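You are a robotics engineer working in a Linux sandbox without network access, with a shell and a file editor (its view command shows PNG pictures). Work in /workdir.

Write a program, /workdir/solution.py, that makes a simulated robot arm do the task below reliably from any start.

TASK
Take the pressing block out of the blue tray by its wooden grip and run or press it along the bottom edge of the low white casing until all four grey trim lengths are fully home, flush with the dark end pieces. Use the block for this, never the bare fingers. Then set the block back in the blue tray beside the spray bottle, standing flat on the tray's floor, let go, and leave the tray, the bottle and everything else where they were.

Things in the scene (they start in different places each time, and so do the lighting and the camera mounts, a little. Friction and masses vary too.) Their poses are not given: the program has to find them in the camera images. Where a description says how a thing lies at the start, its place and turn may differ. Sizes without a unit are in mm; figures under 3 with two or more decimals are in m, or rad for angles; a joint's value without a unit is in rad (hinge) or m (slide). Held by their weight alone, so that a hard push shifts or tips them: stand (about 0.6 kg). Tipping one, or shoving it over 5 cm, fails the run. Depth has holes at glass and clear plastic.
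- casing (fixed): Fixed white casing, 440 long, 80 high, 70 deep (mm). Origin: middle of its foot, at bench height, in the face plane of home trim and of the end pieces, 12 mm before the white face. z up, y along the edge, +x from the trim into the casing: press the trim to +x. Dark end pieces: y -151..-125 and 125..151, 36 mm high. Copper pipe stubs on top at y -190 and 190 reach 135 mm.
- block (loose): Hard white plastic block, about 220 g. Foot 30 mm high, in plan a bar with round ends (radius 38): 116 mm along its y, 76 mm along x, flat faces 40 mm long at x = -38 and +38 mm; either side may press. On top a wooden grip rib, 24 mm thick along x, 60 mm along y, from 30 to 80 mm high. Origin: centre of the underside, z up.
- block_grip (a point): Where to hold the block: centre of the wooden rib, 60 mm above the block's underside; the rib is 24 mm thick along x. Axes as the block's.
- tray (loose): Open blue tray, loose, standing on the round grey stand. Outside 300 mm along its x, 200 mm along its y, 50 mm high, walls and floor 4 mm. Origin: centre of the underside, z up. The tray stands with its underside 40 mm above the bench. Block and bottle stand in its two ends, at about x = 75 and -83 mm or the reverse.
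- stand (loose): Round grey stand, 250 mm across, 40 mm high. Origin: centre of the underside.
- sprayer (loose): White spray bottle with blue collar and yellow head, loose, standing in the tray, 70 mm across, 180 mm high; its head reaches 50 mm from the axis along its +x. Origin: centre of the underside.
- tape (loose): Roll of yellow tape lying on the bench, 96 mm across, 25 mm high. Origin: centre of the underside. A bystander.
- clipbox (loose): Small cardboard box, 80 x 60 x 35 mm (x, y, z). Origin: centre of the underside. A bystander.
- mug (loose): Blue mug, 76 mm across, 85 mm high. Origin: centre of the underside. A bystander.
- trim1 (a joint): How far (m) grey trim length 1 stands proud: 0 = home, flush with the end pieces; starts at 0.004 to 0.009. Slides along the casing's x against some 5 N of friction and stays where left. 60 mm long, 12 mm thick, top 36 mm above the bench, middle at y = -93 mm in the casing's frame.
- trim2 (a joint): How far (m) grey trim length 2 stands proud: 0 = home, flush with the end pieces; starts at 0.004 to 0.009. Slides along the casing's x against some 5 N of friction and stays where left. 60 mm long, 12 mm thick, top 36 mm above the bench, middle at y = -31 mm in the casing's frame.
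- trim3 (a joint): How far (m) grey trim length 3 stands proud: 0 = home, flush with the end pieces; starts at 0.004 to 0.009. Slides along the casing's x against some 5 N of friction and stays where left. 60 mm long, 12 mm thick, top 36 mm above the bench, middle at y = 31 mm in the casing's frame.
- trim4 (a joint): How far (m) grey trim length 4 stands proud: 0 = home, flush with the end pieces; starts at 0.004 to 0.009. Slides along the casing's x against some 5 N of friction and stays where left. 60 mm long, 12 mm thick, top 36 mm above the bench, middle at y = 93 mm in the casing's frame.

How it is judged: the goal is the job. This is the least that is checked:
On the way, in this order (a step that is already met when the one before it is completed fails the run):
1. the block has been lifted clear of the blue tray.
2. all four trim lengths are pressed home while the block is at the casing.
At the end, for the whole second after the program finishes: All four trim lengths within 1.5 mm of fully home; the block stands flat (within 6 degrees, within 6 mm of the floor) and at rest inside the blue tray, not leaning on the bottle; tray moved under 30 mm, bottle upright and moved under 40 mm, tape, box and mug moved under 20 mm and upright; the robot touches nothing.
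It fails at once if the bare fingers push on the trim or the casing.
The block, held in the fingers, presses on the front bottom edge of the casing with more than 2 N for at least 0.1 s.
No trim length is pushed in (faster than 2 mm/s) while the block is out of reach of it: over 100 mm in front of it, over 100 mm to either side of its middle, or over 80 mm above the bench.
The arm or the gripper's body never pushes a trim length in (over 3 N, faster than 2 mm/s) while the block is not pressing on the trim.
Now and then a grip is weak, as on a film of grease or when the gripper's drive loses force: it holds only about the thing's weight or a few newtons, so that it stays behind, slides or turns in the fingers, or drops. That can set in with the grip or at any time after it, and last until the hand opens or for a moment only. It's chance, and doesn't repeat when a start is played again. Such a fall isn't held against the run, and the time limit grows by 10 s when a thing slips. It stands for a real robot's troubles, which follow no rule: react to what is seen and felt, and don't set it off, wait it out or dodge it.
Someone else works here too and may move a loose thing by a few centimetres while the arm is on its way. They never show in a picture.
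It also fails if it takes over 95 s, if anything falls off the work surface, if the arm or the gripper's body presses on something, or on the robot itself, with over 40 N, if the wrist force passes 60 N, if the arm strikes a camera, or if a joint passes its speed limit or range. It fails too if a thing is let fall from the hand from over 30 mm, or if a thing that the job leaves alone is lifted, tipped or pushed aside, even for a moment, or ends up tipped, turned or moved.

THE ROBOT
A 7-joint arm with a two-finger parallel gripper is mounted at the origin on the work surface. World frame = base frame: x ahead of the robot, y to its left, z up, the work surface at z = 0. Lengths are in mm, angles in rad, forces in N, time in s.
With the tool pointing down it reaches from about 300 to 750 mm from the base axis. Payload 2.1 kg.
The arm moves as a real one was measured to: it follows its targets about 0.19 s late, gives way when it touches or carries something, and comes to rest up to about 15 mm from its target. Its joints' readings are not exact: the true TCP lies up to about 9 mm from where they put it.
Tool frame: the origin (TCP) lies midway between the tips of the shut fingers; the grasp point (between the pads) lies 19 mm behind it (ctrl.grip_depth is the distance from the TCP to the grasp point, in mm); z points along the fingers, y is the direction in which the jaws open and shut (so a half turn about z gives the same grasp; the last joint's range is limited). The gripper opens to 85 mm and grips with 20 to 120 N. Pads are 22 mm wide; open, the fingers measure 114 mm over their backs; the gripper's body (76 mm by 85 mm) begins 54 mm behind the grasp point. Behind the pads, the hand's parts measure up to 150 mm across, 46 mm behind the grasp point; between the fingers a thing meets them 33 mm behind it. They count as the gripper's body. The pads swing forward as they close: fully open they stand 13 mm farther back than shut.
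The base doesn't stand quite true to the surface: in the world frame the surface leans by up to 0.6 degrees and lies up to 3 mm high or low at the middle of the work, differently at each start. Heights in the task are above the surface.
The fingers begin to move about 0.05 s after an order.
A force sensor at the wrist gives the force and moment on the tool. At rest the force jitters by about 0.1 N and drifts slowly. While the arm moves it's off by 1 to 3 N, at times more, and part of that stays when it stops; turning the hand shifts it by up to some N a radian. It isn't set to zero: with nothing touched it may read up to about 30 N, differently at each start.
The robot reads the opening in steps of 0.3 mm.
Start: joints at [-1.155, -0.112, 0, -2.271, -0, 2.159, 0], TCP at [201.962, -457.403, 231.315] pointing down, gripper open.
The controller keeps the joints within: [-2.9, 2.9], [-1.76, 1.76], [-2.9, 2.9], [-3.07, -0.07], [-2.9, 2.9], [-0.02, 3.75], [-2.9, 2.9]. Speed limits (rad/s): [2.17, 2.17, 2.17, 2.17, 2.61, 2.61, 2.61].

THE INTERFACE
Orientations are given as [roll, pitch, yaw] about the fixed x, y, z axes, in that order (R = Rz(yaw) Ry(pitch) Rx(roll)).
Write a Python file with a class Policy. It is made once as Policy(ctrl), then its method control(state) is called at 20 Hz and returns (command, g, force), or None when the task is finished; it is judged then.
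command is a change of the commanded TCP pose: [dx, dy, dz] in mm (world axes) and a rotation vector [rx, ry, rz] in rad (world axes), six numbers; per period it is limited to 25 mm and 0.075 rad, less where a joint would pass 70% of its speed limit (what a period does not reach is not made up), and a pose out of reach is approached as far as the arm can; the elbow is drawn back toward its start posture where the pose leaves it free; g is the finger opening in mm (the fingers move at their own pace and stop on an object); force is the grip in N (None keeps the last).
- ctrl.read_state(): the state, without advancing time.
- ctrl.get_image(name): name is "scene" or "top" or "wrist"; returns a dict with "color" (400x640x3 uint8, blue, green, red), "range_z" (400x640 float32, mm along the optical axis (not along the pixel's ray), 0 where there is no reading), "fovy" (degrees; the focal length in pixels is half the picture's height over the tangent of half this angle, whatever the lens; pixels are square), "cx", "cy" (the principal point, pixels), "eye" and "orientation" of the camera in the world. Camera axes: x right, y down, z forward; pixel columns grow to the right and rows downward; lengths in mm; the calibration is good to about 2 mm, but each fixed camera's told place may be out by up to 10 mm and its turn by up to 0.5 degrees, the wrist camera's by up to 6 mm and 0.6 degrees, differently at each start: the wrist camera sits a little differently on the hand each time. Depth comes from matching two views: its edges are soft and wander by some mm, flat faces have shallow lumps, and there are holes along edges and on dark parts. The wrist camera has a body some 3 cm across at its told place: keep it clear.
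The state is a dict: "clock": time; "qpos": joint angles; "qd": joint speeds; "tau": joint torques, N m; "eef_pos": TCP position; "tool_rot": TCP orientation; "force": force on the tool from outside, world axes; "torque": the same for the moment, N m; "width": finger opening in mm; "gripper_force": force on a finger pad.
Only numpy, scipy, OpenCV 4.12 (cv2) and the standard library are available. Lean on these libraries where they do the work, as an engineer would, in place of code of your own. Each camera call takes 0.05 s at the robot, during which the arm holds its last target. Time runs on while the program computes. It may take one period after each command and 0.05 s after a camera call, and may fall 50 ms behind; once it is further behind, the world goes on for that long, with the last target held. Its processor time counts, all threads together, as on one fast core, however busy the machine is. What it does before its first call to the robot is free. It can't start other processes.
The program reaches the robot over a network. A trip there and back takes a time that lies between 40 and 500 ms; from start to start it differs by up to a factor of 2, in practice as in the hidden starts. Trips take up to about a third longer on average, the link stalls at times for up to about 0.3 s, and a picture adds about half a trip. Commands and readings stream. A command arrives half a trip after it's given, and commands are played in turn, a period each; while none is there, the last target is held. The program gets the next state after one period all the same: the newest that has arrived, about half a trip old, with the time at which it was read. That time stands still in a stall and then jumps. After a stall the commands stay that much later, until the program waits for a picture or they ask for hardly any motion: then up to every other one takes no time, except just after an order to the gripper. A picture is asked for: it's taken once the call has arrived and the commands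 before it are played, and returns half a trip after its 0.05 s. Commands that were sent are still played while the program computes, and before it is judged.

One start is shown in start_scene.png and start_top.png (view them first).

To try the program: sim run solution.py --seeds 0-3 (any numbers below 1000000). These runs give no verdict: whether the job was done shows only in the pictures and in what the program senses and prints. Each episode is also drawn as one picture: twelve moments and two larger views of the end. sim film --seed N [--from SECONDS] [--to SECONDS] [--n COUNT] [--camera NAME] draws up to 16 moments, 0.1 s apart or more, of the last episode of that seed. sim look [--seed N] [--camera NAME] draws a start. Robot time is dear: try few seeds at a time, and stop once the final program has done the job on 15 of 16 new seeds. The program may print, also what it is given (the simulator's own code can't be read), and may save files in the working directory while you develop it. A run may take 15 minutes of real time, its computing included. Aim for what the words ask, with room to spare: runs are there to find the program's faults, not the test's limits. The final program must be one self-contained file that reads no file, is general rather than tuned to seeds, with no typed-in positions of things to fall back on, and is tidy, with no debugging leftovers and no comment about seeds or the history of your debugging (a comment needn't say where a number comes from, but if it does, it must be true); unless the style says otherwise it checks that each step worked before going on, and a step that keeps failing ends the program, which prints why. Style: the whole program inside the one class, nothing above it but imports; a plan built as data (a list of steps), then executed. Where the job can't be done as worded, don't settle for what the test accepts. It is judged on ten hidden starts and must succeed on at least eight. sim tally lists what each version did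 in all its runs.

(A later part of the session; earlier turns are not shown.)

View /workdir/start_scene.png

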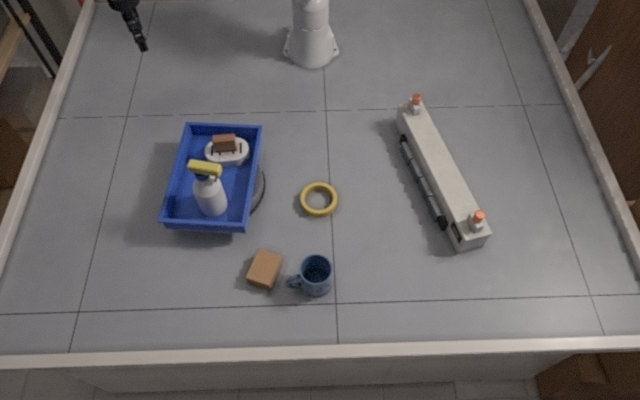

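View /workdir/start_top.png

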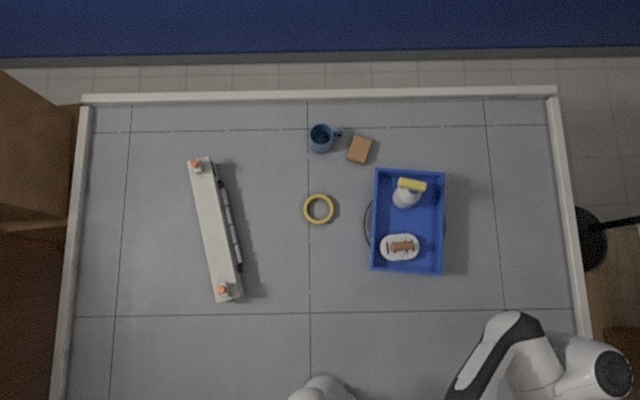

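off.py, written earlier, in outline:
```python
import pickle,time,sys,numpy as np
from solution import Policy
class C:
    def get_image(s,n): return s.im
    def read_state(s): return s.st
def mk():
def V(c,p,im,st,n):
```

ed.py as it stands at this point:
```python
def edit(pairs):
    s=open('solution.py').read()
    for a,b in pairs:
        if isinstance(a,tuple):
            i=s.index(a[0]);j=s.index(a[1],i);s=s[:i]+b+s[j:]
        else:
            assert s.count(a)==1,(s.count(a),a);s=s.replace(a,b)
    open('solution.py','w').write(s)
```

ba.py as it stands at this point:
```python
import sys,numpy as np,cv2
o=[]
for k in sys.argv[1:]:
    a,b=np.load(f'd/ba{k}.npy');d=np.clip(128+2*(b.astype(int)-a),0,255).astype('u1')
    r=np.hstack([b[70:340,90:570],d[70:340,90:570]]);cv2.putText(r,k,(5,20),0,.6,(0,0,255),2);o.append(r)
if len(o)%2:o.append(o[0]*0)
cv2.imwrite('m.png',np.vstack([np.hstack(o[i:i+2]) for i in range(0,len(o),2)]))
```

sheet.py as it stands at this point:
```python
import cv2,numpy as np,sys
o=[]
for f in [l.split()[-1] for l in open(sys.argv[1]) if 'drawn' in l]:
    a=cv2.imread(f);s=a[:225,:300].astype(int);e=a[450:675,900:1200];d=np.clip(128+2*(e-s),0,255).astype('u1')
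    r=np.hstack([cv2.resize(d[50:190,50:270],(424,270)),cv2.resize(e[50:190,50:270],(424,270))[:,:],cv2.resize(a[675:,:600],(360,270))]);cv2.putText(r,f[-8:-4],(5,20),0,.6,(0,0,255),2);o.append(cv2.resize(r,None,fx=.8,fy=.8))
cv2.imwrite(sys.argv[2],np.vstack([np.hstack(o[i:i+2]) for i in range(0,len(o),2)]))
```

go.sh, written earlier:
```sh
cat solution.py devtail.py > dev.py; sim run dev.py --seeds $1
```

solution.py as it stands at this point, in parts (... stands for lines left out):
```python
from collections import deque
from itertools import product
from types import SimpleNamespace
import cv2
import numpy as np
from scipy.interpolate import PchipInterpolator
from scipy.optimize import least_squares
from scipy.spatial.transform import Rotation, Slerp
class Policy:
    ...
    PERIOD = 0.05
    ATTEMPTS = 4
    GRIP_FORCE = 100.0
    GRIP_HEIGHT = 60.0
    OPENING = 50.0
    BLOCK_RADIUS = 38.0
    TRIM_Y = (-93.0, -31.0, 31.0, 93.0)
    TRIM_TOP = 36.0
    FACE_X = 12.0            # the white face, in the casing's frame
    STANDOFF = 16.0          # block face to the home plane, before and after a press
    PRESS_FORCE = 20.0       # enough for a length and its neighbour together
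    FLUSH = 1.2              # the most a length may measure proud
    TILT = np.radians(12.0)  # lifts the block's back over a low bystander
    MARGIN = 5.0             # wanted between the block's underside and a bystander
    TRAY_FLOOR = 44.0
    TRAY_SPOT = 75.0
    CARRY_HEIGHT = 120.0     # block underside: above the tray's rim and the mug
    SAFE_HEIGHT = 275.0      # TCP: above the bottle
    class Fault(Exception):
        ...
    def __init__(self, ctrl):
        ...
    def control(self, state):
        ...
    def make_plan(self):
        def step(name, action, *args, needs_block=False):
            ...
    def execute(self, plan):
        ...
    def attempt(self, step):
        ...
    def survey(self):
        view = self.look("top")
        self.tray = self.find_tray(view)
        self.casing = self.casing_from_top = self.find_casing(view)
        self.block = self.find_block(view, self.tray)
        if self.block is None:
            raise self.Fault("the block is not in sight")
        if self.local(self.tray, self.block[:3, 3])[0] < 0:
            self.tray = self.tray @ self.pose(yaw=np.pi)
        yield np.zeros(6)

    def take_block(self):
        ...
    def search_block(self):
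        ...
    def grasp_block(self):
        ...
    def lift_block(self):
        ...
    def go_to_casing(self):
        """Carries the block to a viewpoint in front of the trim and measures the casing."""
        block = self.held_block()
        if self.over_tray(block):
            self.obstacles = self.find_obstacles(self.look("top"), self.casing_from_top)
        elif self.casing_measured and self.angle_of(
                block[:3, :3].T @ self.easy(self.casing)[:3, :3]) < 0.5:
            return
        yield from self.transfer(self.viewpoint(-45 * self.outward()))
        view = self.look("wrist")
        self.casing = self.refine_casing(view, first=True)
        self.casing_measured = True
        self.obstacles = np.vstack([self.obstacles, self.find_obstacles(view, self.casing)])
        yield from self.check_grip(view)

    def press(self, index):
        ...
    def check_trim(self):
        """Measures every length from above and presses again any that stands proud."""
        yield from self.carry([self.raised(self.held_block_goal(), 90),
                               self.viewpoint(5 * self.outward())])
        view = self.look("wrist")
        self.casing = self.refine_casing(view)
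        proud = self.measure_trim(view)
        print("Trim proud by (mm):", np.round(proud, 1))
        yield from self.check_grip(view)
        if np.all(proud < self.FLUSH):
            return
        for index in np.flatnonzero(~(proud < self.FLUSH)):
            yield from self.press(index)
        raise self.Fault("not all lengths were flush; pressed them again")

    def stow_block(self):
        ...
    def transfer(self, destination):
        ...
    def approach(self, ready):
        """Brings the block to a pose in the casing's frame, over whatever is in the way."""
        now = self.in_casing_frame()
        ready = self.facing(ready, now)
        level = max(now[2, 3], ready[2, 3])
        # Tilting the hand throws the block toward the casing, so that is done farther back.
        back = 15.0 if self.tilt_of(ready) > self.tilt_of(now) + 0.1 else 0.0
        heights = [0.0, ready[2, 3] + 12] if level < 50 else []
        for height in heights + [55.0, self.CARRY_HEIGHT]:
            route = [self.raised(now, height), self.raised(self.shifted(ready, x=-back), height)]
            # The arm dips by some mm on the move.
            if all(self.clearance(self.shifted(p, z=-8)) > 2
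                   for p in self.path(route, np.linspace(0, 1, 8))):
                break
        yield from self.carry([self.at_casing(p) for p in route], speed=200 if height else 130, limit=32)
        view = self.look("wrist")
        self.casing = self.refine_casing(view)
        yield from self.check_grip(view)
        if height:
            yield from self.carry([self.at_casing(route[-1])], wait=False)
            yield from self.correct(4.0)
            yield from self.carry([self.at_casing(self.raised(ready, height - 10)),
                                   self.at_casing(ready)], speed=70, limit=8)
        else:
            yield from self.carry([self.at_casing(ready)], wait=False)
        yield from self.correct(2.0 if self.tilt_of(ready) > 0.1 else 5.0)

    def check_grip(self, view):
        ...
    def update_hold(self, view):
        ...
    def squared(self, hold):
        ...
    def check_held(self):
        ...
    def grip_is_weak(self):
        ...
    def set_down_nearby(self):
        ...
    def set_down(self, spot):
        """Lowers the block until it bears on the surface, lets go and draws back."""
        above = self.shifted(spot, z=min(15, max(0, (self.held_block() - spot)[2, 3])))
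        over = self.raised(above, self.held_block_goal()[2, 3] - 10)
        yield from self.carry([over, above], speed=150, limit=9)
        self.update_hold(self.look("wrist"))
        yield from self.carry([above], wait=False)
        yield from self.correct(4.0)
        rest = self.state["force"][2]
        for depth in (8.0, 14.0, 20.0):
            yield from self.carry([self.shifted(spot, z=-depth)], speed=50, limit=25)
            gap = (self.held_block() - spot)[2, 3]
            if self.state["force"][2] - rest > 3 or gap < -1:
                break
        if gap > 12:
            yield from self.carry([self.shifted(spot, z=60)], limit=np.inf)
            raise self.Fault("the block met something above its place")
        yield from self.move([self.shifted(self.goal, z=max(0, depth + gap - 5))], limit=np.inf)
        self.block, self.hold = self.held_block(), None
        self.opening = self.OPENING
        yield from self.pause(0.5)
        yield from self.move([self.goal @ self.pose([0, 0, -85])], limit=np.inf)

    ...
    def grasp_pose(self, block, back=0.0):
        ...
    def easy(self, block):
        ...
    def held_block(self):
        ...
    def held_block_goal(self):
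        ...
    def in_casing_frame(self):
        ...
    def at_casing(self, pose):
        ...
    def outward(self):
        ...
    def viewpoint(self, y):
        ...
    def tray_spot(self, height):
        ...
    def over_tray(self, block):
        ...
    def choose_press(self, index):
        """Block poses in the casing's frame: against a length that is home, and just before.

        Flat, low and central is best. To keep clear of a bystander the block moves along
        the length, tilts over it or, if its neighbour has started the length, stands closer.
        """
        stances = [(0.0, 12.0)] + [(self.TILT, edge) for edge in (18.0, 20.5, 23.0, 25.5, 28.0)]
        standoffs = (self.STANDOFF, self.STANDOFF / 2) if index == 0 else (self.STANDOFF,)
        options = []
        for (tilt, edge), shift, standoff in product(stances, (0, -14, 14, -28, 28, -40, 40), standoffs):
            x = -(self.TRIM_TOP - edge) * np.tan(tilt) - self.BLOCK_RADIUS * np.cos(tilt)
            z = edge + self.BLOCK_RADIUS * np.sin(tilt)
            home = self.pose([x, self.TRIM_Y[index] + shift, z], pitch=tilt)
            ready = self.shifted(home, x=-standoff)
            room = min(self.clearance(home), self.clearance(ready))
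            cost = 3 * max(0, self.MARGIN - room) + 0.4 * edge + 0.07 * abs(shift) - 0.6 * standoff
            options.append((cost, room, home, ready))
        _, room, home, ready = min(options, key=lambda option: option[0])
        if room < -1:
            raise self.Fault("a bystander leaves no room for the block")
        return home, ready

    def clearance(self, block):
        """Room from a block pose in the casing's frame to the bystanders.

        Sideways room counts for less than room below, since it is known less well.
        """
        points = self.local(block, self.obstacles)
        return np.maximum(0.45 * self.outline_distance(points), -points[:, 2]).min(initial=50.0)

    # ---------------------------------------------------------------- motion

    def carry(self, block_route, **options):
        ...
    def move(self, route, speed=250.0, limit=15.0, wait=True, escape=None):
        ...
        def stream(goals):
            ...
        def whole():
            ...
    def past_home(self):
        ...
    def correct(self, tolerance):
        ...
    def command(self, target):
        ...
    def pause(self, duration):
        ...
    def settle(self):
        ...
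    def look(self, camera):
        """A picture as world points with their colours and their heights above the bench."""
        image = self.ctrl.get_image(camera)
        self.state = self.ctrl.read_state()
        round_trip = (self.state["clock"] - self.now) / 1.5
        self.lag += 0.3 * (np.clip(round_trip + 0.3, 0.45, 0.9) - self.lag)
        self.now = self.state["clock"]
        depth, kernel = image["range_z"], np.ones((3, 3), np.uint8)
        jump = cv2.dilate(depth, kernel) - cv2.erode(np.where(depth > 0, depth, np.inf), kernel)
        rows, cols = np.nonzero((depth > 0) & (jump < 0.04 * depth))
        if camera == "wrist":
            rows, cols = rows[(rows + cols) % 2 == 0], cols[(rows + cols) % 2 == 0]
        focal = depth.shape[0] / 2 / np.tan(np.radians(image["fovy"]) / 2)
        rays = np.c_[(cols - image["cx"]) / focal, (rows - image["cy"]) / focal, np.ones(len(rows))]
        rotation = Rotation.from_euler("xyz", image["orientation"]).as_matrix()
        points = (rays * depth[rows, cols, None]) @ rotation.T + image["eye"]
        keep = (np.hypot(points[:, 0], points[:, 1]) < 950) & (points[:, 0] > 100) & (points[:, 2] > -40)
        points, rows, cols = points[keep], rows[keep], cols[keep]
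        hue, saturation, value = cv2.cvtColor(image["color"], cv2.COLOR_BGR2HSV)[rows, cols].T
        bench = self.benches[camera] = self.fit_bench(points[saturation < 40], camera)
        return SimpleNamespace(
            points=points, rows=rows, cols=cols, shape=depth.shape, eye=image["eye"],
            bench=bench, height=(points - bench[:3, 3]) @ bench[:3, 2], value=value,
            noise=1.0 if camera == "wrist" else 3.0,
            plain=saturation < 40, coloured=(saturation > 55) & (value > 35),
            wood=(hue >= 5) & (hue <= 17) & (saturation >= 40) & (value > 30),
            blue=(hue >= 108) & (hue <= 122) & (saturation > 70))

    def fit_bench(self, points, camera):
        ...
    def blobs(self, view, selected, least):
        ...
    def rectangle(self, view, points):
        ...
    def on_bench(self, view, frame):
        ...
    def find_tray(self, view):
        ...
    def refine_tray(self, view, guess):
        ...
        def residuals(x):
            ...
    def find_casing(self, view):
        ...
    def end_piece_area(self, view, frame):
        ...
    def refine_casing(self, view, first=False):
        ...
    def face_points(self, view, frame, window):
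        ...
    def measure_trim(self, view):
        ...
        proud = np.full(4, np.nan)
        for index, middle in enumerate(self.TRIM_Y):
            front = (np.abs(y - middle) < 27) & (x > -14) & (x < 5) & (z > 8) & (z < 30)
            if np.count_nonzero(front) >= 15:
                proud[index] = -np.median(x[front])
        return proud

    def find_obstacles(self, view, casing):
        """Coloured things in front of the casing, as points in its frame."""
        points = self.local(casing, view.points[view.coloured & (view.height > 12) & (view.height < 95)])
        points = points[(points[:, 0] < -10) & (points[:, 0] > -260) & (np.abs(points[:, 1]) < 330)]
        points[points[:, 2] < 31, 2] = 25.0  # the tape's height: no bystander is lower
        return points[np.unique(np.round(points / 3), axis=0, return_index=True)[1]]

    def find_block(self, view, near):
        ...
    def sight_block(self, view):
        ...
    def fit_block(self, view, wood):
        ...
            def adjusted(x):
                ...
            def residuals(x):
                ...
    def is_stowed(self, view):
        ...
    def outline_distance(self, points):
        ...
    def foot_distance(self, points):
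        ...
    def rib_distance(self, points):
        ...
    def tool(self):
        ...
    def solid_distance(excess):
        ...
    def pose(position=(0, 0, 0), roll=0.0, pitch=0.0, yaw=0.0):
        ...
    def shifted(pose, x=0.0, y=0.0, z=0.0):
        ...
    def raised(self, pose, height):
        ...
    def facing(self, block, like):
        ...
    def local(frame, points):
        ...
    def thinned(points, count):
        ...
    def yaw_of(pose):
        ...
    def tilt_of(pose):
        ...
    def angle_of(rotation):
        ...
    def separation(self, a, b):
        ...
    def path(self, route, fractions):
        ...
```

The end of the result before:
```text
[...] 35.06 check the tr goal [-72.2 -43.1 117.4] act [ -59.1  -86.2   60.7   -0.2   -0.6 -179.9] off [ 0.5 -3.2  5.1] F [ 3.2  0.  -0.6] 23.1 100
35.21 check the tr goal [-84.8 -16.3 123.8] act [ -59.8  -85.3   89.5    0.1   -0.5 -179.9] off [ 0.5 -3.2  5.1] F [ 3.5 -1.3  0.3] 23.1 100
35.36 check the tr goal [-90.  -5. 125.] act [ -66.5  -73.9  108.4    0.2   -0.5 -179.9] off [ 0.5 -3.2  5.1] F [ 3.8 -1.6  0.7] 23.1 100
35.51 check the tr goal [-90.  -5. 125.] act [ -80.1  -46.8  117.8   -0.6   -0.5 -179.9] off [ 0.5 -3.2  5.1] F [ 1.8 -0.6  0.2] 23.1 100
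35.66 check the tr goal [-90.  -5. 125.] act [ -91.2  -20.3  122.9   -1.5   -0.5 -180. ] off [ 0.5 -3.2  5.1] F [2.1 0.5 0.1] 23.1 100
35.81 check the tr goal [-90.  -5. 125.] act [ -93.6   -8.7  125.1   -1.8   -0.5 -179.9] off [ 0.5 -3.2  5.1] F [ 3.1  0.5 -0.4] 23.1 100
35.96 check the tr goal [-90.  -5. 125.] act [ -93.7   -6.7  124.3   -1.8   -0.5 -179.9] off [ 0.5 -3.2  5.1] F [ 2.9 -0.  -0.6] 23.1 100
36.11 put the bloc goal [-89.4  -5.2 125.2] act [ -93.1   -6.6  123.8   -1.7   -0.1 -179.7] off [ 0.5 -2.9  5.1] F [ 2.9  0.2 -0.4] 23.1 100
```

```bash
cd /workdir; cat > t9.py <<'E'
from off import *
import cv2
o=[]
for k in (373824,340896,362259,352565):
    L,I,O=pickle.load(open(f'd/r{k}.pkl','rb'));c,p=mk()
    a=np.zeros((700,480,3),'u1');px=lambda q:(int(470+q[0]*2.5),int(690+q[1]*2.5))
    a[:,470:]=255
    for n,tag,im,st,kk in I:
        if n=='wrist' and tag.startswith(('press','check','carry')):
            v=V(c,p,im,st,n);p.casing=kk['casing'];cas=p.refine_casing(v,tag.startswith('carry'))
            q=p.local(cas,v.points[v.coloured&~v.wood&(v.height>10)&(v.height<95)])
            for r in q[::3]: cv2.circle(a,px(r),0,(0,160,0),-1)
    for r in O: cv2.circle(a,px(r),2,(0,0,255) if r[2]<35 else (255,200,0),-1)
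    for l in L:
        if l['hold'] is not None and l['tag'].startswith(('press','check')):
            B=np.linalg.inv(l['casing'])@Policy.pose(l['eef_pos'],*l['tool_rot'])@l['hold']
            if B[2,3]<85 and B[1,3]<-30:
                e=min((B@[0,s,0,1] for s in(-20,20)),key=lambda e:e[1]);cv2.circle(a,px(e),95,(200,200,200),1)
    o.append(a)
cv2.imwrite('m.png',np.hstack(o))
E
python3 t9.py
```

View /workdir/m.png

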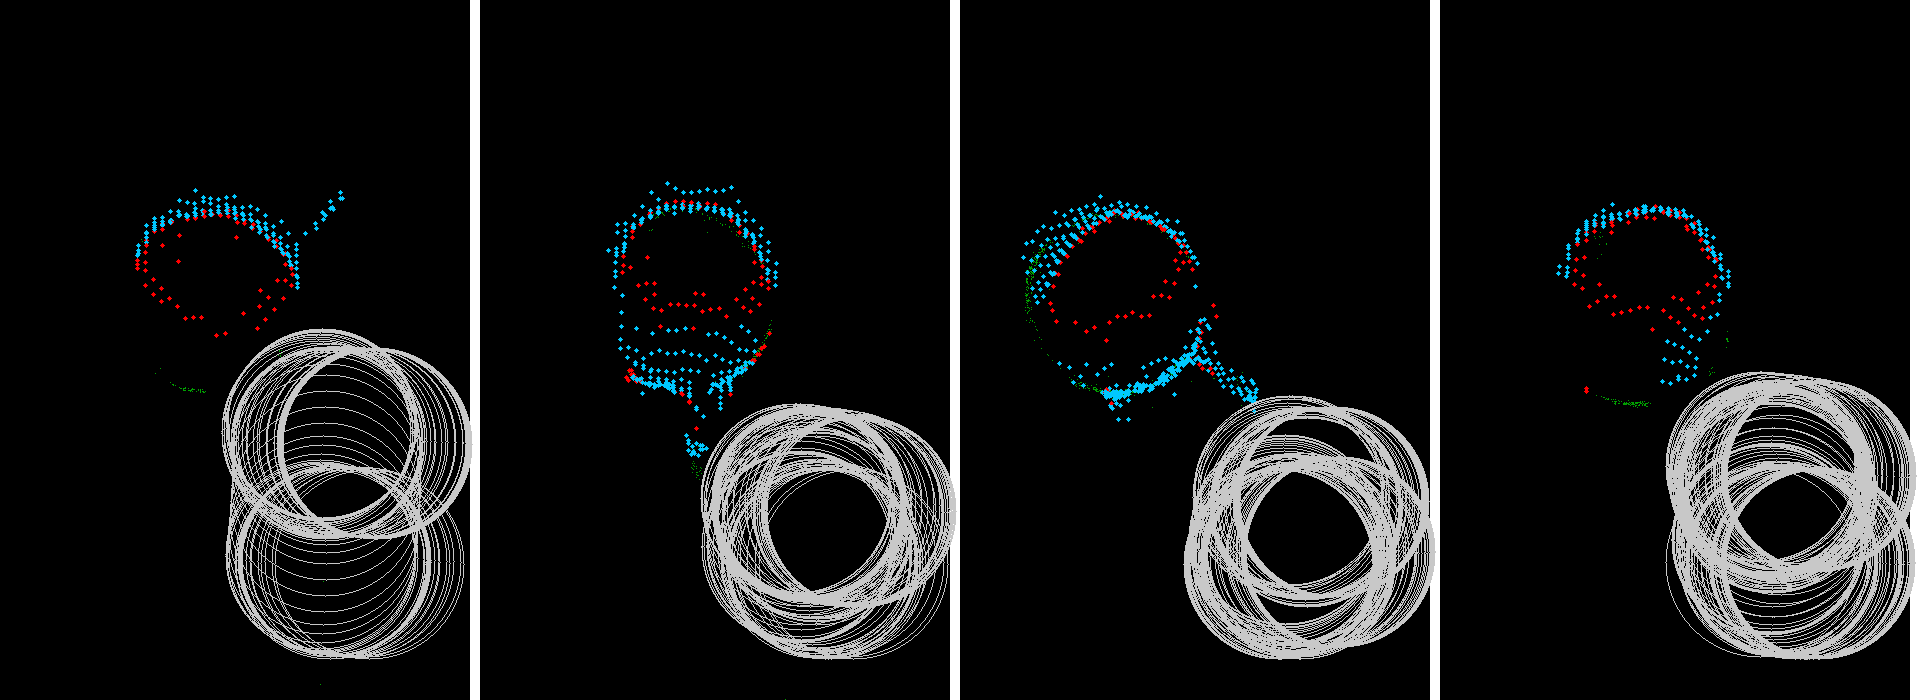

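```bash
cd /workdir; python3 - <<'E'
from ed import edit
edit([('coloured=(saturation > 55) & (value > 35)','coloured=(saturation > 28) & (value > 35)'),
('''        Sideways room counts for less than room below, since it is known less well.
''','''        Sideways room counts for less than room below, and least beside a tall thing,
        because the arm drifts sideways as it rises past it.
'''),
('''        return np.maximum(0.45 * self.outline_distance(points), -points[:, 2]).min(initial=50.0)''',
'''        beside = self.outline_distance(points) * np.where(self.obstacles[:, 2] > 40, 0.25, 0.42)
        return np.maximum(beside, -points[:, 2]).min(initial=50.0)'''),
('''        yield from self.carry([self.raised(self.held_block_goal(), 90),
                               self.viewpoint(5 * self.outward())])
''','''        now = self.in_casing_frame()
        lifted = self.raised(self.shifted(now, y=np.clip(-now[1, 3], -12, 12)), 90)
        yield from self.carry([self.at_casing(lifted), self.viewpoint(5 * self.outward())])
'''),
('z=min(15, max(0,','z=min(17, max(0,'),
('speed=50, limit=25)','speed=25, limit=25)'),
])
E
cat > t10.py <<'E'
from off import *
import cv2,glob
o=[]
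for f in sorted(glob.glob('d/r*.pkl')):
    L,I,O=pickle.load(open(f,'rb'));c,p=mk()
    a=np.zeros((480,240,3),'u1');px=lambda q:(int(235+q[0]),int(270+q[1]));a[119:421,235:]=255
    T=[i for i in I if i[0]=='top'];ct=p.find_casing(V(c,p,T[0][2],T[0][3],'top'))
    O=p.find_obstacles(V(c,p,T[-1][2],T[-1][3],'top'),ct)
    n,tag,im,st,kk=[i for i in I if i[0]=='wrist' and i[1].startswith('carry')][-1]
    v=V(c,p,im,st,n);p.casing=kk['casing'];W=p.find_obstacles(v,p.refine_casing(v,True))
    p.obstacles=np.vstack([O,W])
    for r in W: cv2.circle(a,px(r),1,(0,200,0),-1)
    for r in O: cv2.circle(a,px(r),1,(0,0,255) if r[2]<40 else (255,200,0),-1)
    s=[]
    for i in range(4):
        h,r=p.choose_press(i);s.append(f"({h[1,3]:.0f} z{h[2,3]:.0f} s{h[0,3]-r[0,3]:.0f} c{min(p.clearance(h),p.clearance(r)):.1f})")
        for d in(-20,20): cv2.circle(a,px(r[:2,3]+[0,d]),38,(150,150,150) if h[2,3]<13 else (255,0,255),1)
    print(f[3:9],*s);cv2.putText(a,f[3:9],(5,470),0,.5,(255,255,255));o.append(a)
o+=[o[0]*0]*(-len(o)%6);cv2.imwrite('m.png',np.vstack([np.hstack(o[i:i+6]) for i in range(0,len(o),6)]))
E
python3 t10.py
```

View /workdir/m.png

```text
339873 (-93 z12 s16 c49.3) (-31 z12 s16 c38.9) (31 z12 s16 c37.3) (93 z12 s16 c40.0)
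340896 (-53 z12 s8 c4.1) (-31 z12 s16 c5.7) (31 z12 s16 c15.1) (93 z12 s16 c9.5)
345235 (-93 z12 s16 c50.0) (-31 z12 s16 c34.6) (31 z12 s16 c9.4) (93 z36 s16 c6.0)
346603 (-93 z12 s16 c50.0) (-31 z12 s16 c50.0) (31 z12 s16 c50.0) (93 z12 s16 c46.5)
349220 (-93 z12 s16 c46.7) (-31 z12 s16 c43.3) (31 z12 s16 c40.4) (93 z12 s16 c41.8)
349279 (-93 z12 s16 c42.5) (-31 z12 s16 c50.0) (31 z12 s16 c50.0) (93 z12 s16 c50.0)
352565 (-53 z12 s16 c4.8) (-31 z12 s16 c9.8) (31 z12 s16 c9.2) (53 z12 s16 c4.2)
354316 (-93 z12 s16 c5.2) (-31 z12 s16 c20.3) (3 z12 s16 c9.3) (93 z36 s16 c5.8)
358864 (-93 z33 s16 c5.9) (-31 z33 s16 c5.4) (71 z12 s16 c5.2) (93 z12 s16 c14.0)
362259 (-53 z12 s16 c0.9) (-31 z12 s16 c6.1) (31 z26 s16 c5.5) (93 z26 s16 c5.5)
367041 (-93 z12 s16 c23.2) (-31 z12 s16 c18.1) (17 z12 s16 c5.8) (93 z26 s16 c6.3)
368661 (-79 z12 s16 c8.1) (-31 z12 s16 c19.7) (31 z12 s16 c20.2) (93 z12 s16 c21.5)
370600 (-93 z12 s16 c50.0) (-31 z12 s16 c50.0) (31 z12 s16 c39.2) (93 z12 s16 c31.3)
371550 (-93 z12 s16 c5.3) (-31 z12 s16 c5.9) (31 z28 s16 c5.3) (93 z31 s16 c6.5)
372445 (-93 z12 s16 c50.0) (-31 z12 s16 c50.0) (31 z12 s16 c50.0) (93 z12 s16 c50.0)
373824 (-53 z12 s16 c5.8) (-31 z12 s16 c10.6) (31 z12 s16 c22.0) (93 z12 s16 c7.3)
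377377 (-121 z12 s16 c9.4) (-31 z36 s16 c6.2) (31 z36 s16 c6.2) (107 z12 s16 c4.9)
```

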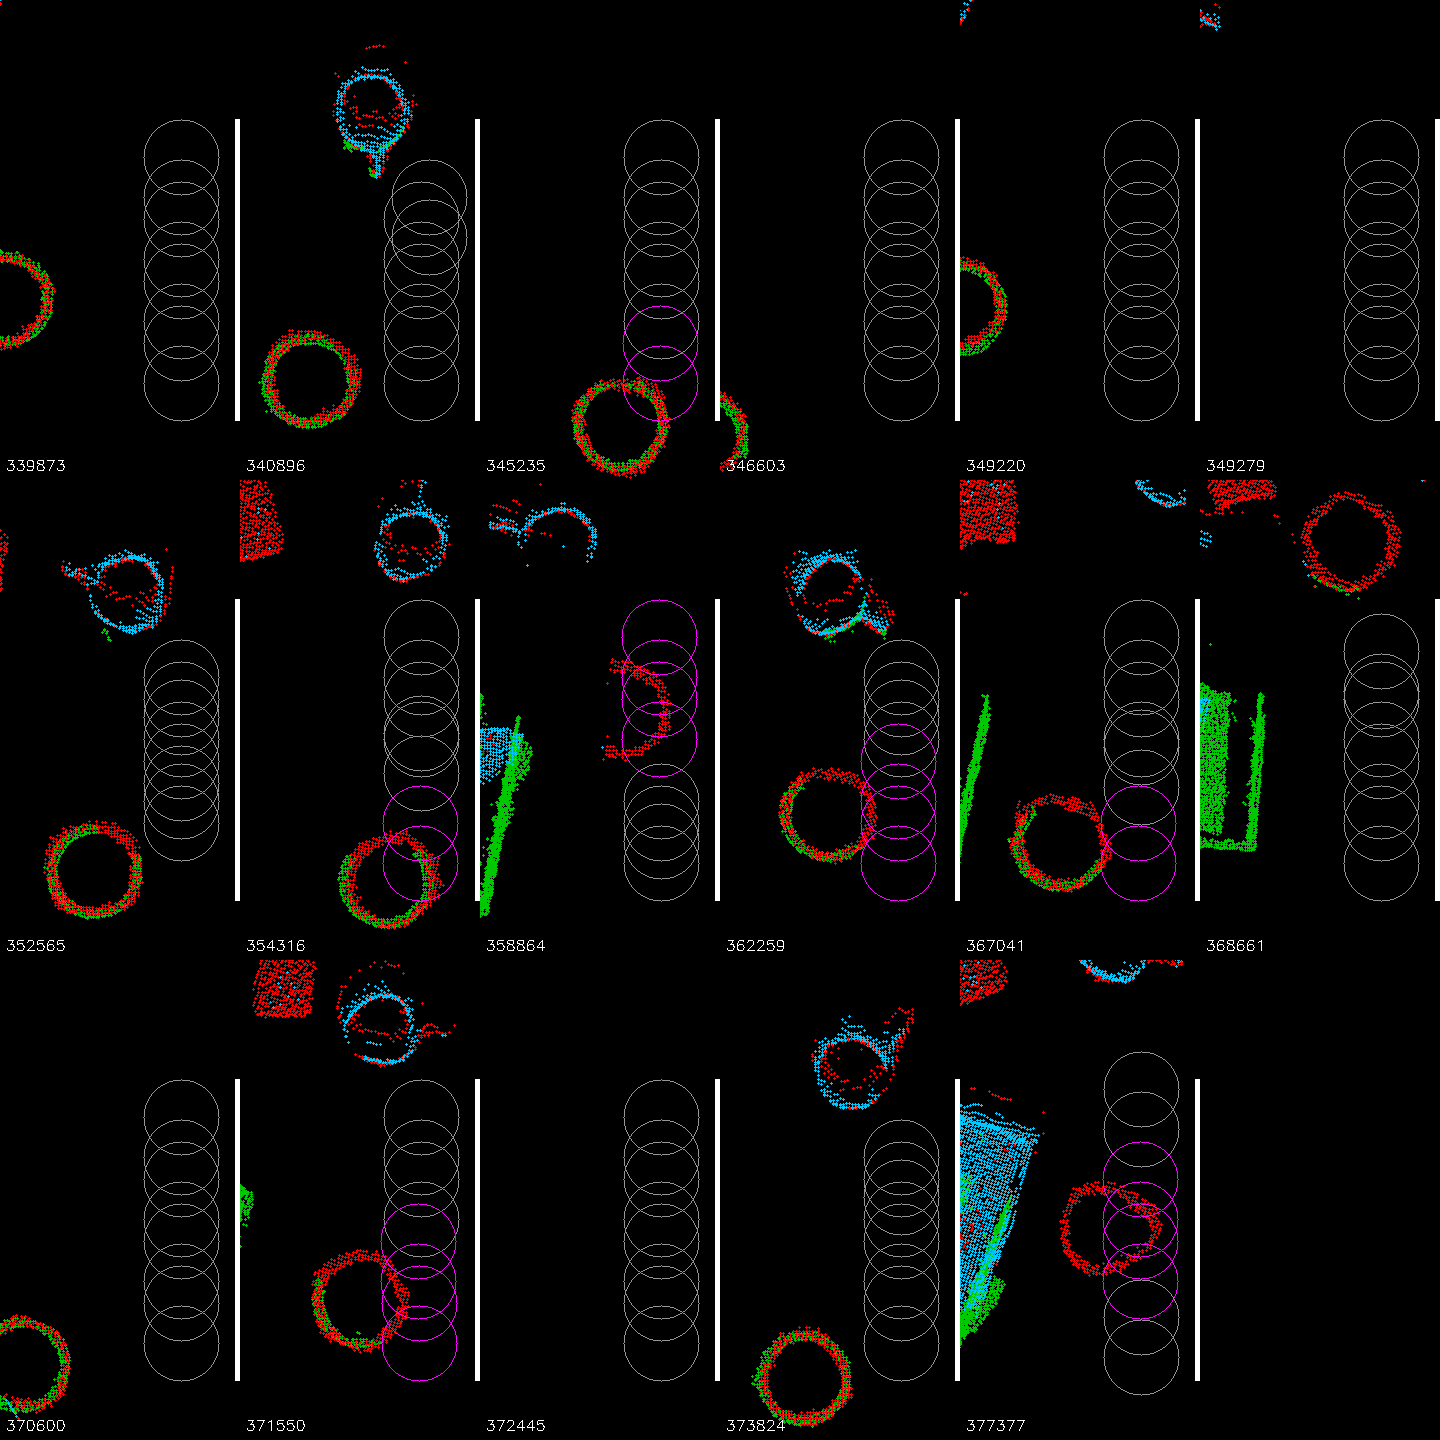

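```bash
cd /workdir; python3 - <<'E'
from ed import edit
edit([
('''        self.block = self.find_block(view, self.tray)
''','''        self.note_obstacles(view, self.casing)
        self.block = self.find_block(view, self.tray)
'''),
('self.obstacles = self.find_obstacles(self.look("top"), self.casing_from_top)','self.note_obstacles(self.look("top"), self.casing_from_top)'),
('self.obstacles = np.vstack([self.obstacles, self.find_obstacles(view, self.casing)])','self.note_obstacles(view, self.casing)'),
('''    def find_obstacles(self, view, casing):
        """Coloured things in front of the casing, as points in its frame."""''','''    def note_obstacles(self, view, casing):
        """Adds the coloured things in front of the casing to the bystanders' points."""'''),
('''        return points[np.unique(np.round(points / 3), axis=0, return_index=True)[1]]''','''        points = np.vstack([self.obstacles, points])
        self.obstacles = points[np.unique(np.round(points / 3), axis=0, return_index=True)[1]]'''),
('''        options = []
''','''        shifts = (0, -14, 14, -28, 28, -38, 38, -47, 47)
        options = []
'''),
('product(stances, (0, -14, 14, -28, 28, -40, 40), standoffs)','product(stances, shifts, standoffs)'),
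])
E
sh go.sh 2004,44,38 | tee out.txt | grep -v drawn; python3 ba.py $(grep LOG out.txt | awk '{print $2}')
```

View /workdir/m.png

```text
seed 2004: ran (55.62 s, 0.12 s of it while the program computed)
  peaks (forces smoothed over 0.04 s; joint_speed as a share of its limit): {'wrist_N': 21.56, 'joint_speed': 0.41}
  printed:
    9.5 s, take the block: the block is out of the fingers
     choose 3 [-38.  93.  12.   0.   0.   0.] 7.1 16
     choose 1 [-38. -31.  12.   0.   0.   0.] 9.9 16
     choose 0 [-38. -46.  12.   0.   0.   0.] 6.6 16
    Trim proud by (mm): [-0.   0.2  0.1 -0. ]
    Done: the trim is home and the block is back in the tray.
    LOG 373824 0.2 0.5 17.8 20.9 28.1 33.1 37.5 42.3 44.2
seed 44: ran (61.52 s, 0.23 s of it while the program computed)
  peaks (forces smoothed over 0.04 s; joint_speed as a share of its limit): {'wrist_N': 20.59, 'joint_speed': 0.54}
  printed:
     choose 3 [-41.   93.   25.9   0.   12.    0. ] 5.4 16
     choose 2 [-41.   31.   25.9   0.   12.    0. ] 5.4 16
     choose 1 [-38. -31.  12.   0.   0.   0.] 4.9 16
     choose 0 [-38. -46.  12.   0.   0.   0.] 1.3 16
    Trim proud by (mm): [-0.2 -0.3 -0.  -0.1]
    Done: the trim is home and the block is back in the tray.
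    LOG 362259 0.2 0.5 10.3 14.0 22.9 30.7 38.3 47.2 49.2
seed 38: ran (55.09 s, 0.18 s of it while the program computed)
  peaks (forces smoothed over 0.04 s; joint_speed as a share of its limit): {'wrist_N': 21.65, 'joint_speed': 0.5}
  printed:
     choose 3 [-38.  93.  12.   0.   0.   0.] 8.2 16
     choose 1 [-38. -31.  12.   0.   0.   0.] 5.6 16
     choose 0 [-38. -46.  12.   0.   0.   0.] 4.9 8
    Trim proud by (mm): [ 0.2  0.2 -0.2  0.2]
    Done: the trim is home and the block is back in the tray.
    LOG 340896 0.2 0.7 12.0 15.8 23.9 29.4 34.1 39.1 41.1
3 run
```

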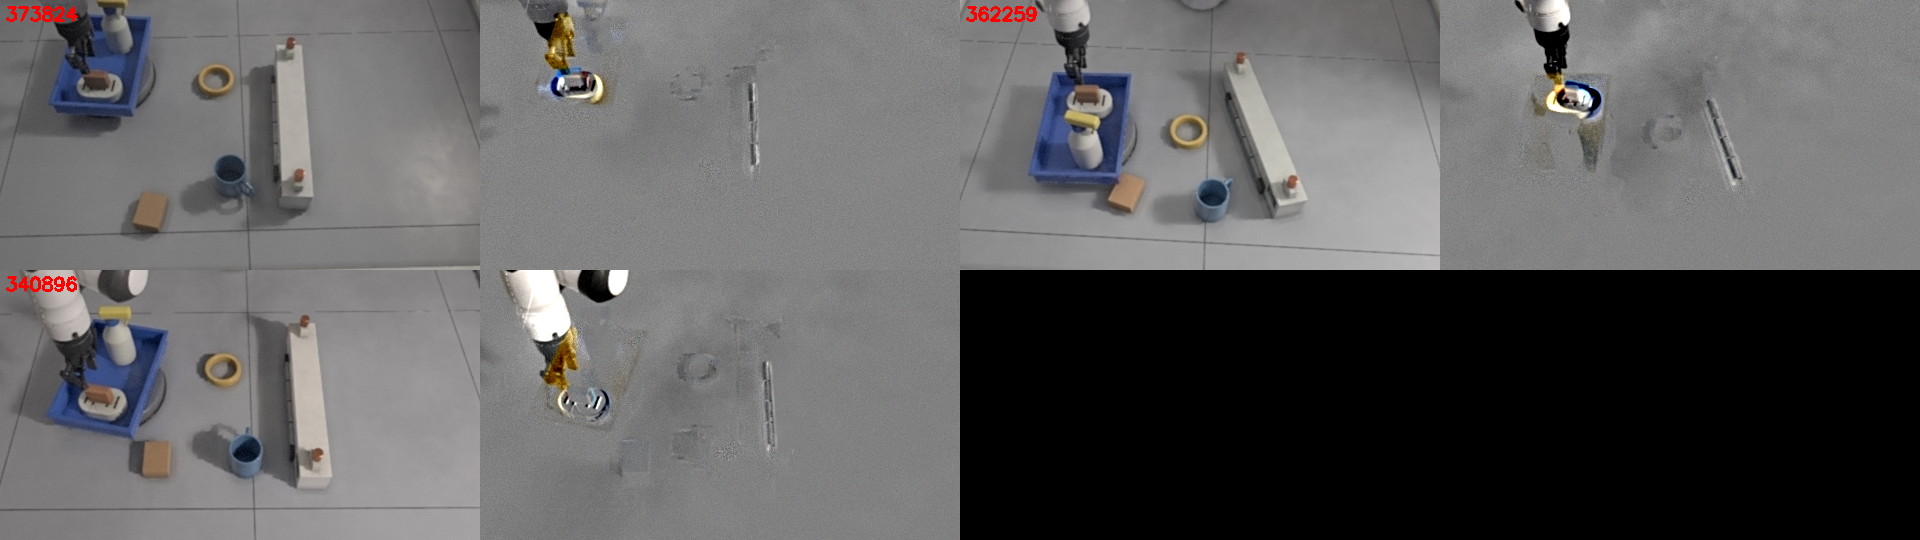

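```bash
cd /workdir; sim run solution.py --seeds 3000-3007 > f1.txt; sim run solution.py --seeds 3008-3015 > f2.txt; cat f1.txt f2.txt | grep -v -e drawn -e printed: | sed 's/peaks.*limit)//'; python3 sheet.py f1.txt m.png; python3 sheet.py f2.txt m2.png
```

View /workdir/m.png

View /workdir/m2.png

```text
seed 3000: ran (54.75 s, 0.07 s of it while the program computed)
  : {'wrist_N': 21.16, 'joint_speed': 0.36}
    Trim proud by (mm): [-0.1  0.2  0.1 -0.1]
    Done: the trim is home and the block is back in the tray.
seed 3001: ran (47.55 s)
  : {'wrist_N': 20.6, 'joint_speed': 0.5}
    Trim proud by (mm): [ 0.1  0.2 -0.4 -0. ]
    Done: the trim is home and the block is back in the tray.
seed 3002: ran (48.99 s, 0.1 s of it while the program computed)
  : {'wrist_N': 20.32, 'joint_speed': 0.54}
    Trim proud by (mm): [ 0.   0.2 -0.1 -0. ]
    Done: the trim is home and the block is back in the tray.
seed 3003: ran (51.37 s, 0.51 s of it while the program computed)
  : {'wrist_N': 20.74, 'joint_speed': 0.46}
    Trim proud by (mm): [ 0.4 -0.1  0.2 -0.4]
    Done: the trim is home and the block is back in the tray.
seed 3004: ran (52.13 s, 0.12 s of it while the program computed)
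  : {'wrist_N': 18.57, 'joint_speed': 0.55}
    Trim proud by (mm): [ 0.4 -0.4 -0.2  0.1]
    Done: the trim is home and the block is back in the tray.
seed 3005: ran (52.93 s, 0.33 s of it while the program computed)
  : {'wrist_N': 20.4, 'joint_speed': 0.43}
    Trim proud by (mm): [-0.1 -0.5 -0.2  0.3]
    Done: the trim is home and the block is back in the tray.
seed 3006: ran (55.8 s, 0.97 s of it while the program computed)
  : {'wrist_N': 19.77, 'joint_speed': 0.61}
    8.8 s, take the block: the block is out of the fingers
    Trim proud by (mm): [-0.2 -0.5  0.  -0.3]
    Done: the trim is home and the block is back in the tray.
seed 3007: ran (48.96 s, 0.06 s of it while the program computed)
  : {'wrist_N': 20.69, 'joint_speed': 0.41}
    Trim proud by (mm): [ 0.  -0.4  0.2  0.3]
    Done: the trim is home and the block is back in the tray.
8 run
seed 3008: ran (49.35 s, 0.08 s of it while the program computed)
  : {'wrist_N': 21.18, 'joint_speed': 0.47}
    Trim proud by (mm): [ 0.1 -0.  -0.  -0.1]
    Done: the trim is home and the block is back in the tray.
seed 3009: ran (47.28 s, 0.7 s of it while the program computed)
  : {'wrist_N': 19.92, 'joint_speed': 0.4}
    Trim proud by (mm): [ 0.9  0.7  0.1 -0.5]
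    Done: the trim is home and the block is back in the tray.
seed 3010: ran (60.28 s, 0.78 s of it while the program computed)
  : {'wrist_N': 20.79, 'joint_speed': 0.49}
    Trim proud by (mm): [ 0.4  0.4 -0.1  0.6]
    Done: the trim is home and the block is back in the tray.
seed 3011: ran (52.7 s, 0.42 s of it while the program computed)
  : {'wrist_N': 22.55, 'joint_speed': 0.48}
    Trim proud by (mm): [-0.3 -0.6  0.  -0.3]
    Done: the trim is home and the block is back in the tray.
seed 3012: ran (60.46 s, 0.37 s of it while the program computed)
  : {'wrist_N': 23.05, 'joint_speed': 0.52}
    Trim proud by (mm): [ 0.7 -0.1  0.2  0.8]
    Done: the trim is home and the block is back in the tray.
seed 3013: ran (52.38 s, 0.11 s of it while the program computed)
  : {'wrist_N': 20.59, 'joint_speed': 0.49}
    Trim proud by (mm): [ 0.1  0.3 -0.1  0.1]
    Done: the trim is home and the block is back in the tray.
seed 3014: ran (61.23 s, 0.25 s of it while the program computed)
  : {'wrist_N': 20.41, 'joint_speed': 0.46}
    8.7 s, take the block: the block is out of the fingers
    Trim proud by (mm): [ 0.2 -0.2  0.3  0.2]
    Done: the trim is home and the block is back in the tray.
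seed 3015: ran (47.93 s, 0.12 s of it while the program computed)
  : {'wrist_N': 21.75, 'joint_speed': 0.38}
    Trim proud by (mm): [-0.4 -0.4 -0.5 -0.2]
    Done: the trim is home and the block is back in the tray.
8 run
```

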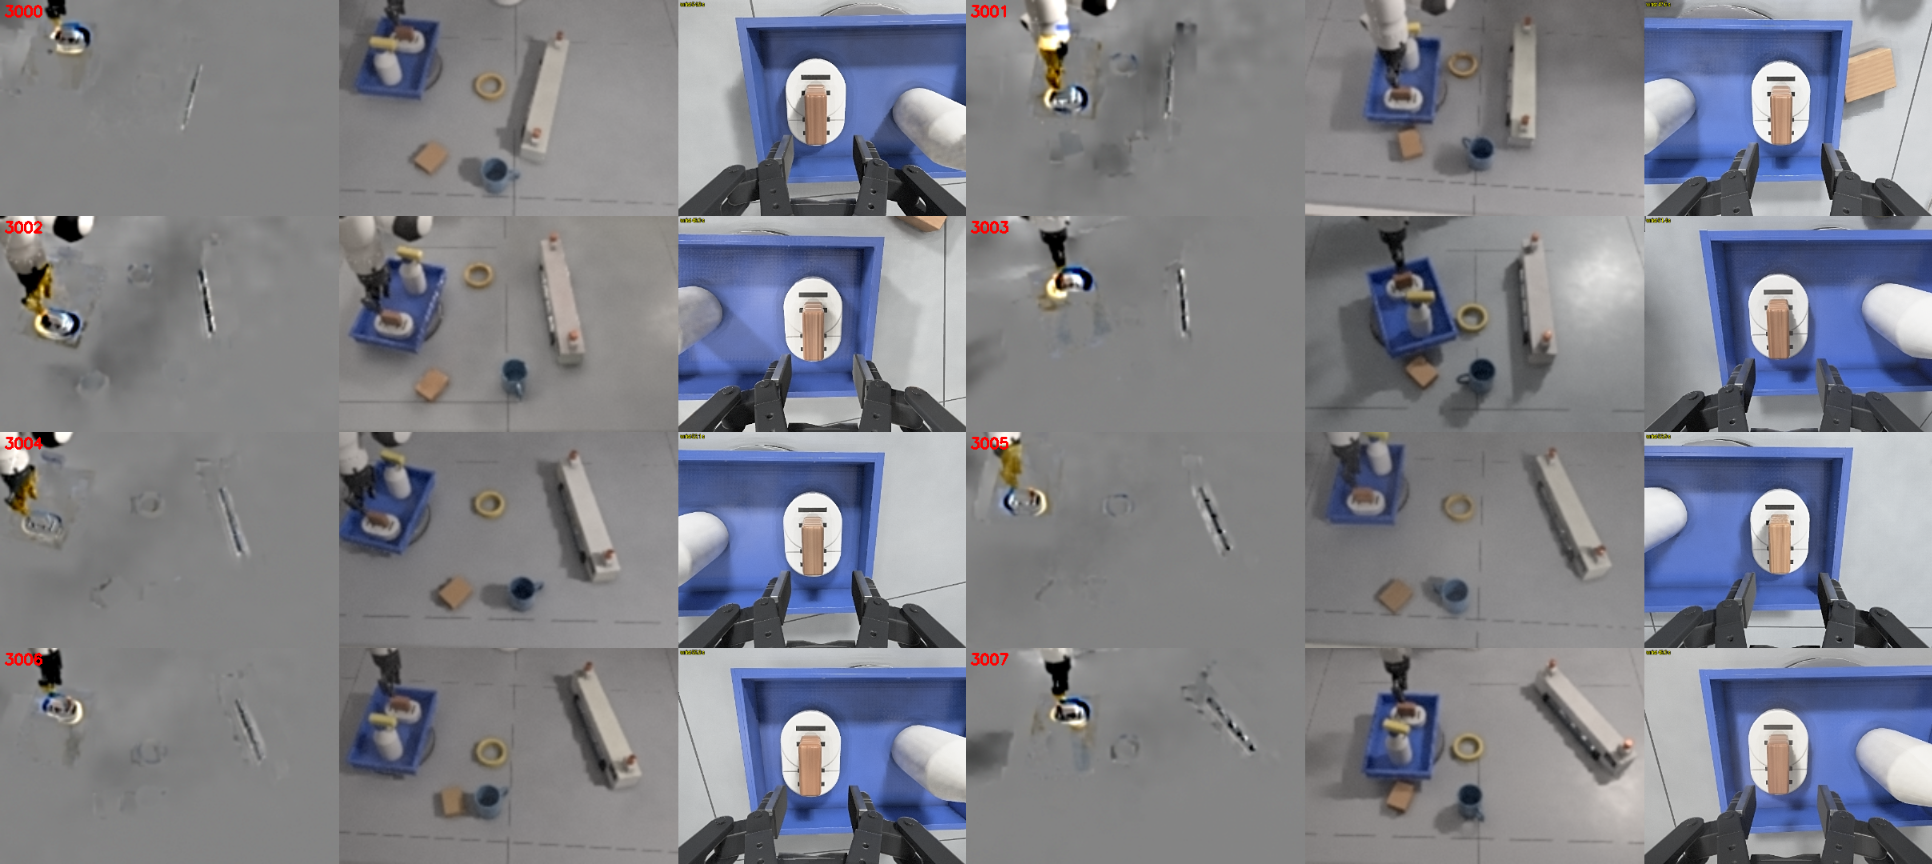

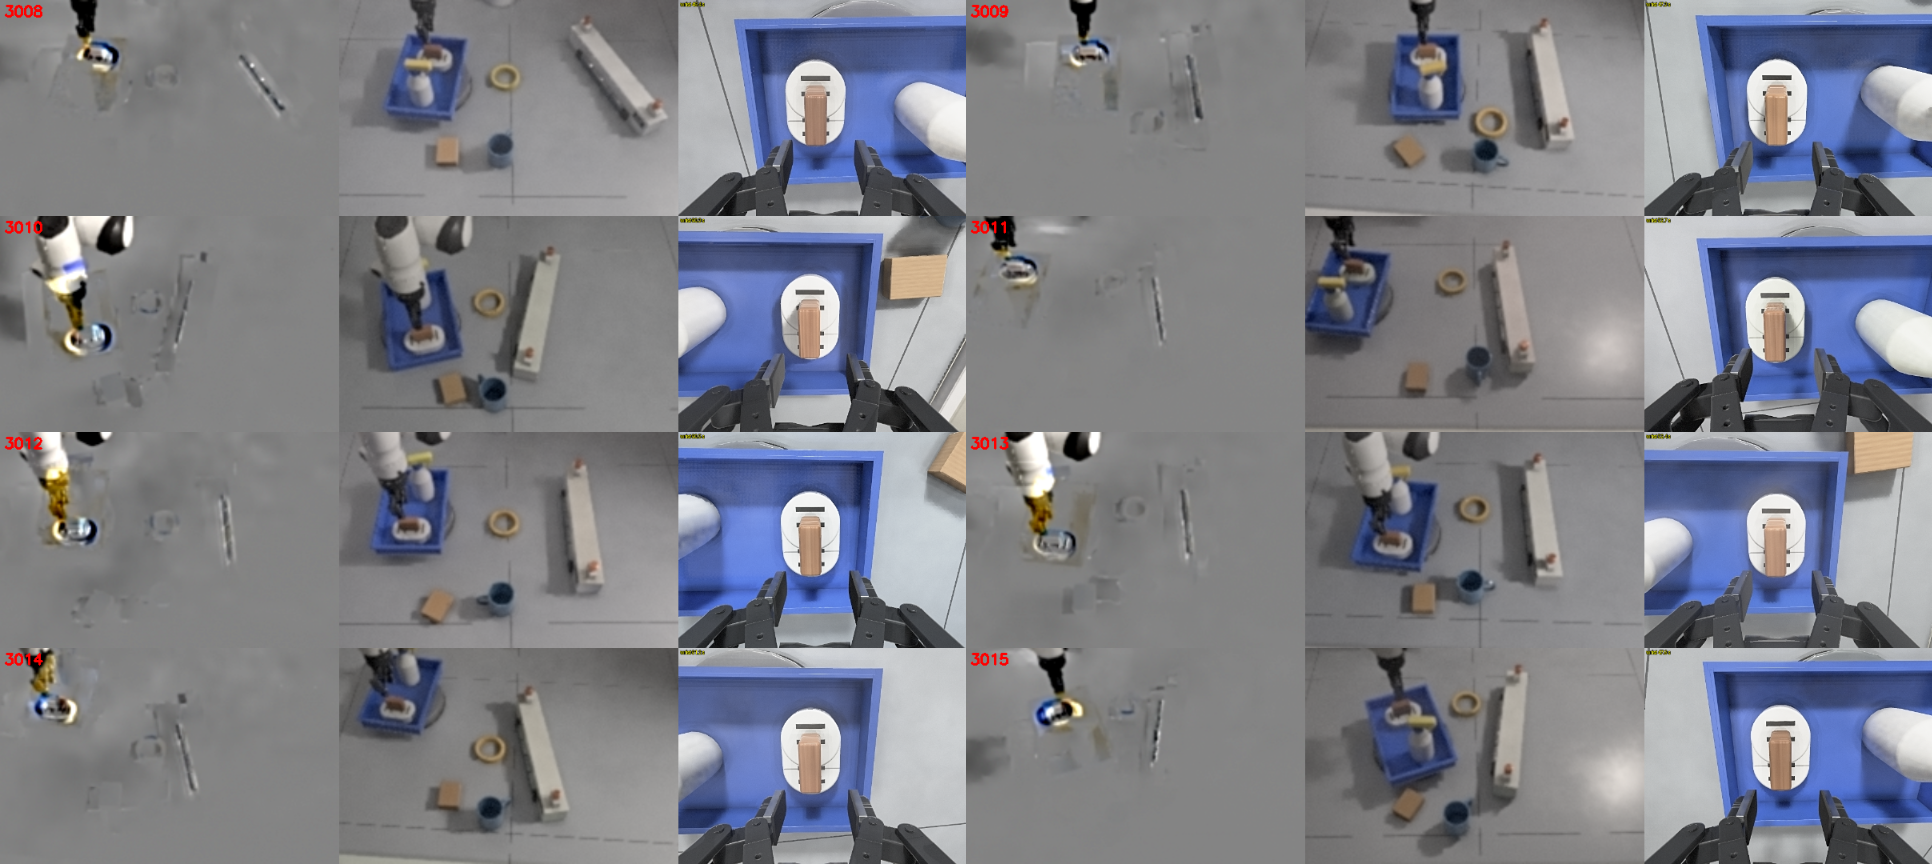

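```bash
cd /workdir; sim tally | tail -25; grep -n -i -E 'seed|debug|pickle|open\(' solution.py; python3 - <<'E'
import ast,re
s=open('solution.py').read();t=ast.parse(s)
print([type(n).__name__ for n in t.body],len(s.splitlines()))
print([n.name for n in t.body[-1].body if isinstance(n,ast.FunctionDef) and len(re.findall(r'\b'+n.name+r'\b',s))<2],[c for c in re.findall(r'^    ([A-Z_]+) =',s,re.M) if s.count(c)<2])
E
mkdir -p dev && mv cap.py probe.py t[0-9]*.py u.py off.py lg.py ba.py sheet.py ed.py dev.py devi.py devtail.py inj.py go.sh *.txt m.png m2.png d dev/; rm -rf __pycache__; ls
```

```text
version 1, cap.py: 8 runs, on seeds 1-8; peak wrist force 0 N, highest fall 0 mm, largest shift of a thing to be left alone 0 mm
version 2, probe.py: 1 runs, on seeds 1; peak wrist force 53 N, highest fall 0 mm, largest shift of a thing to be left alone 0 mm
version 3, dev.py: 1 runs, on seeds 1; peak wrist force 23 N, highest fall 0 mm, largest shift of a thing to be left alone 0 mm
version 4, dev.py: 3 runs, on seeds 22,25,49; peak wrist force 23 N, highest fall 0 mm, largest shift of a thing to be left alone 0 mm
version 5, dev.py: 4 runs, on seeds 2,25,32,65; peak wrist force 27 N, highest fall 0 mm, largest shift of a thing to be left alone 0 mm
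version 6, dev.py: 8 runs, on seeds 17,22,38,44,64,100-102; peak wrist force 24 N, highest fall 0 mm, largest shift of a thing to be left alone 4 mm
version 7, devi.py: 4 runs, on seeds 64,100-102; peak wrist force 25 N, highest fall 107 mm, largest shift of a thing to be left alone 3 mm
version 8, dev.py: 3 runs, on seeds 44,64,67; peak wrist force 22 N, highest fall 0 mm, largest shift of a thing to be left alone 1 mm
version 9, solution.py: 16 runs, on seeds 2000-2015; peak wrist force 21 N, highest fall 0 mm, largest shift of a thing to be left alone 6 mm
version 10, dev.py: 2 runs, on seeds 2004,2015; peak wrist force 21 N, highest fall 0 mm, largest shift of a thing to be left alone 6 mm
version 11, dev.py: 3 runs, on seeds 38,44,2004; peak wrist force 22 N, highest fall 0 mm, largest shift of a thing to be left alone 0 mm
version 12, solution.py as it stands: 16 runs, on seeds 3000-3015; peak wrist force 23 N, highest fall 0 mm, largest shift of a thing to be left alone 0 mm
['ImportFrom', 'ImportFrom', 'ImportFrom', 'Import', 'Import', 'ImportFrom', 'ImportFrom', 'ImportFrom', 'ClassDef'] 827
['__init__'] []
dev
pics
solution.py
start_scene.png
start_top.png
```

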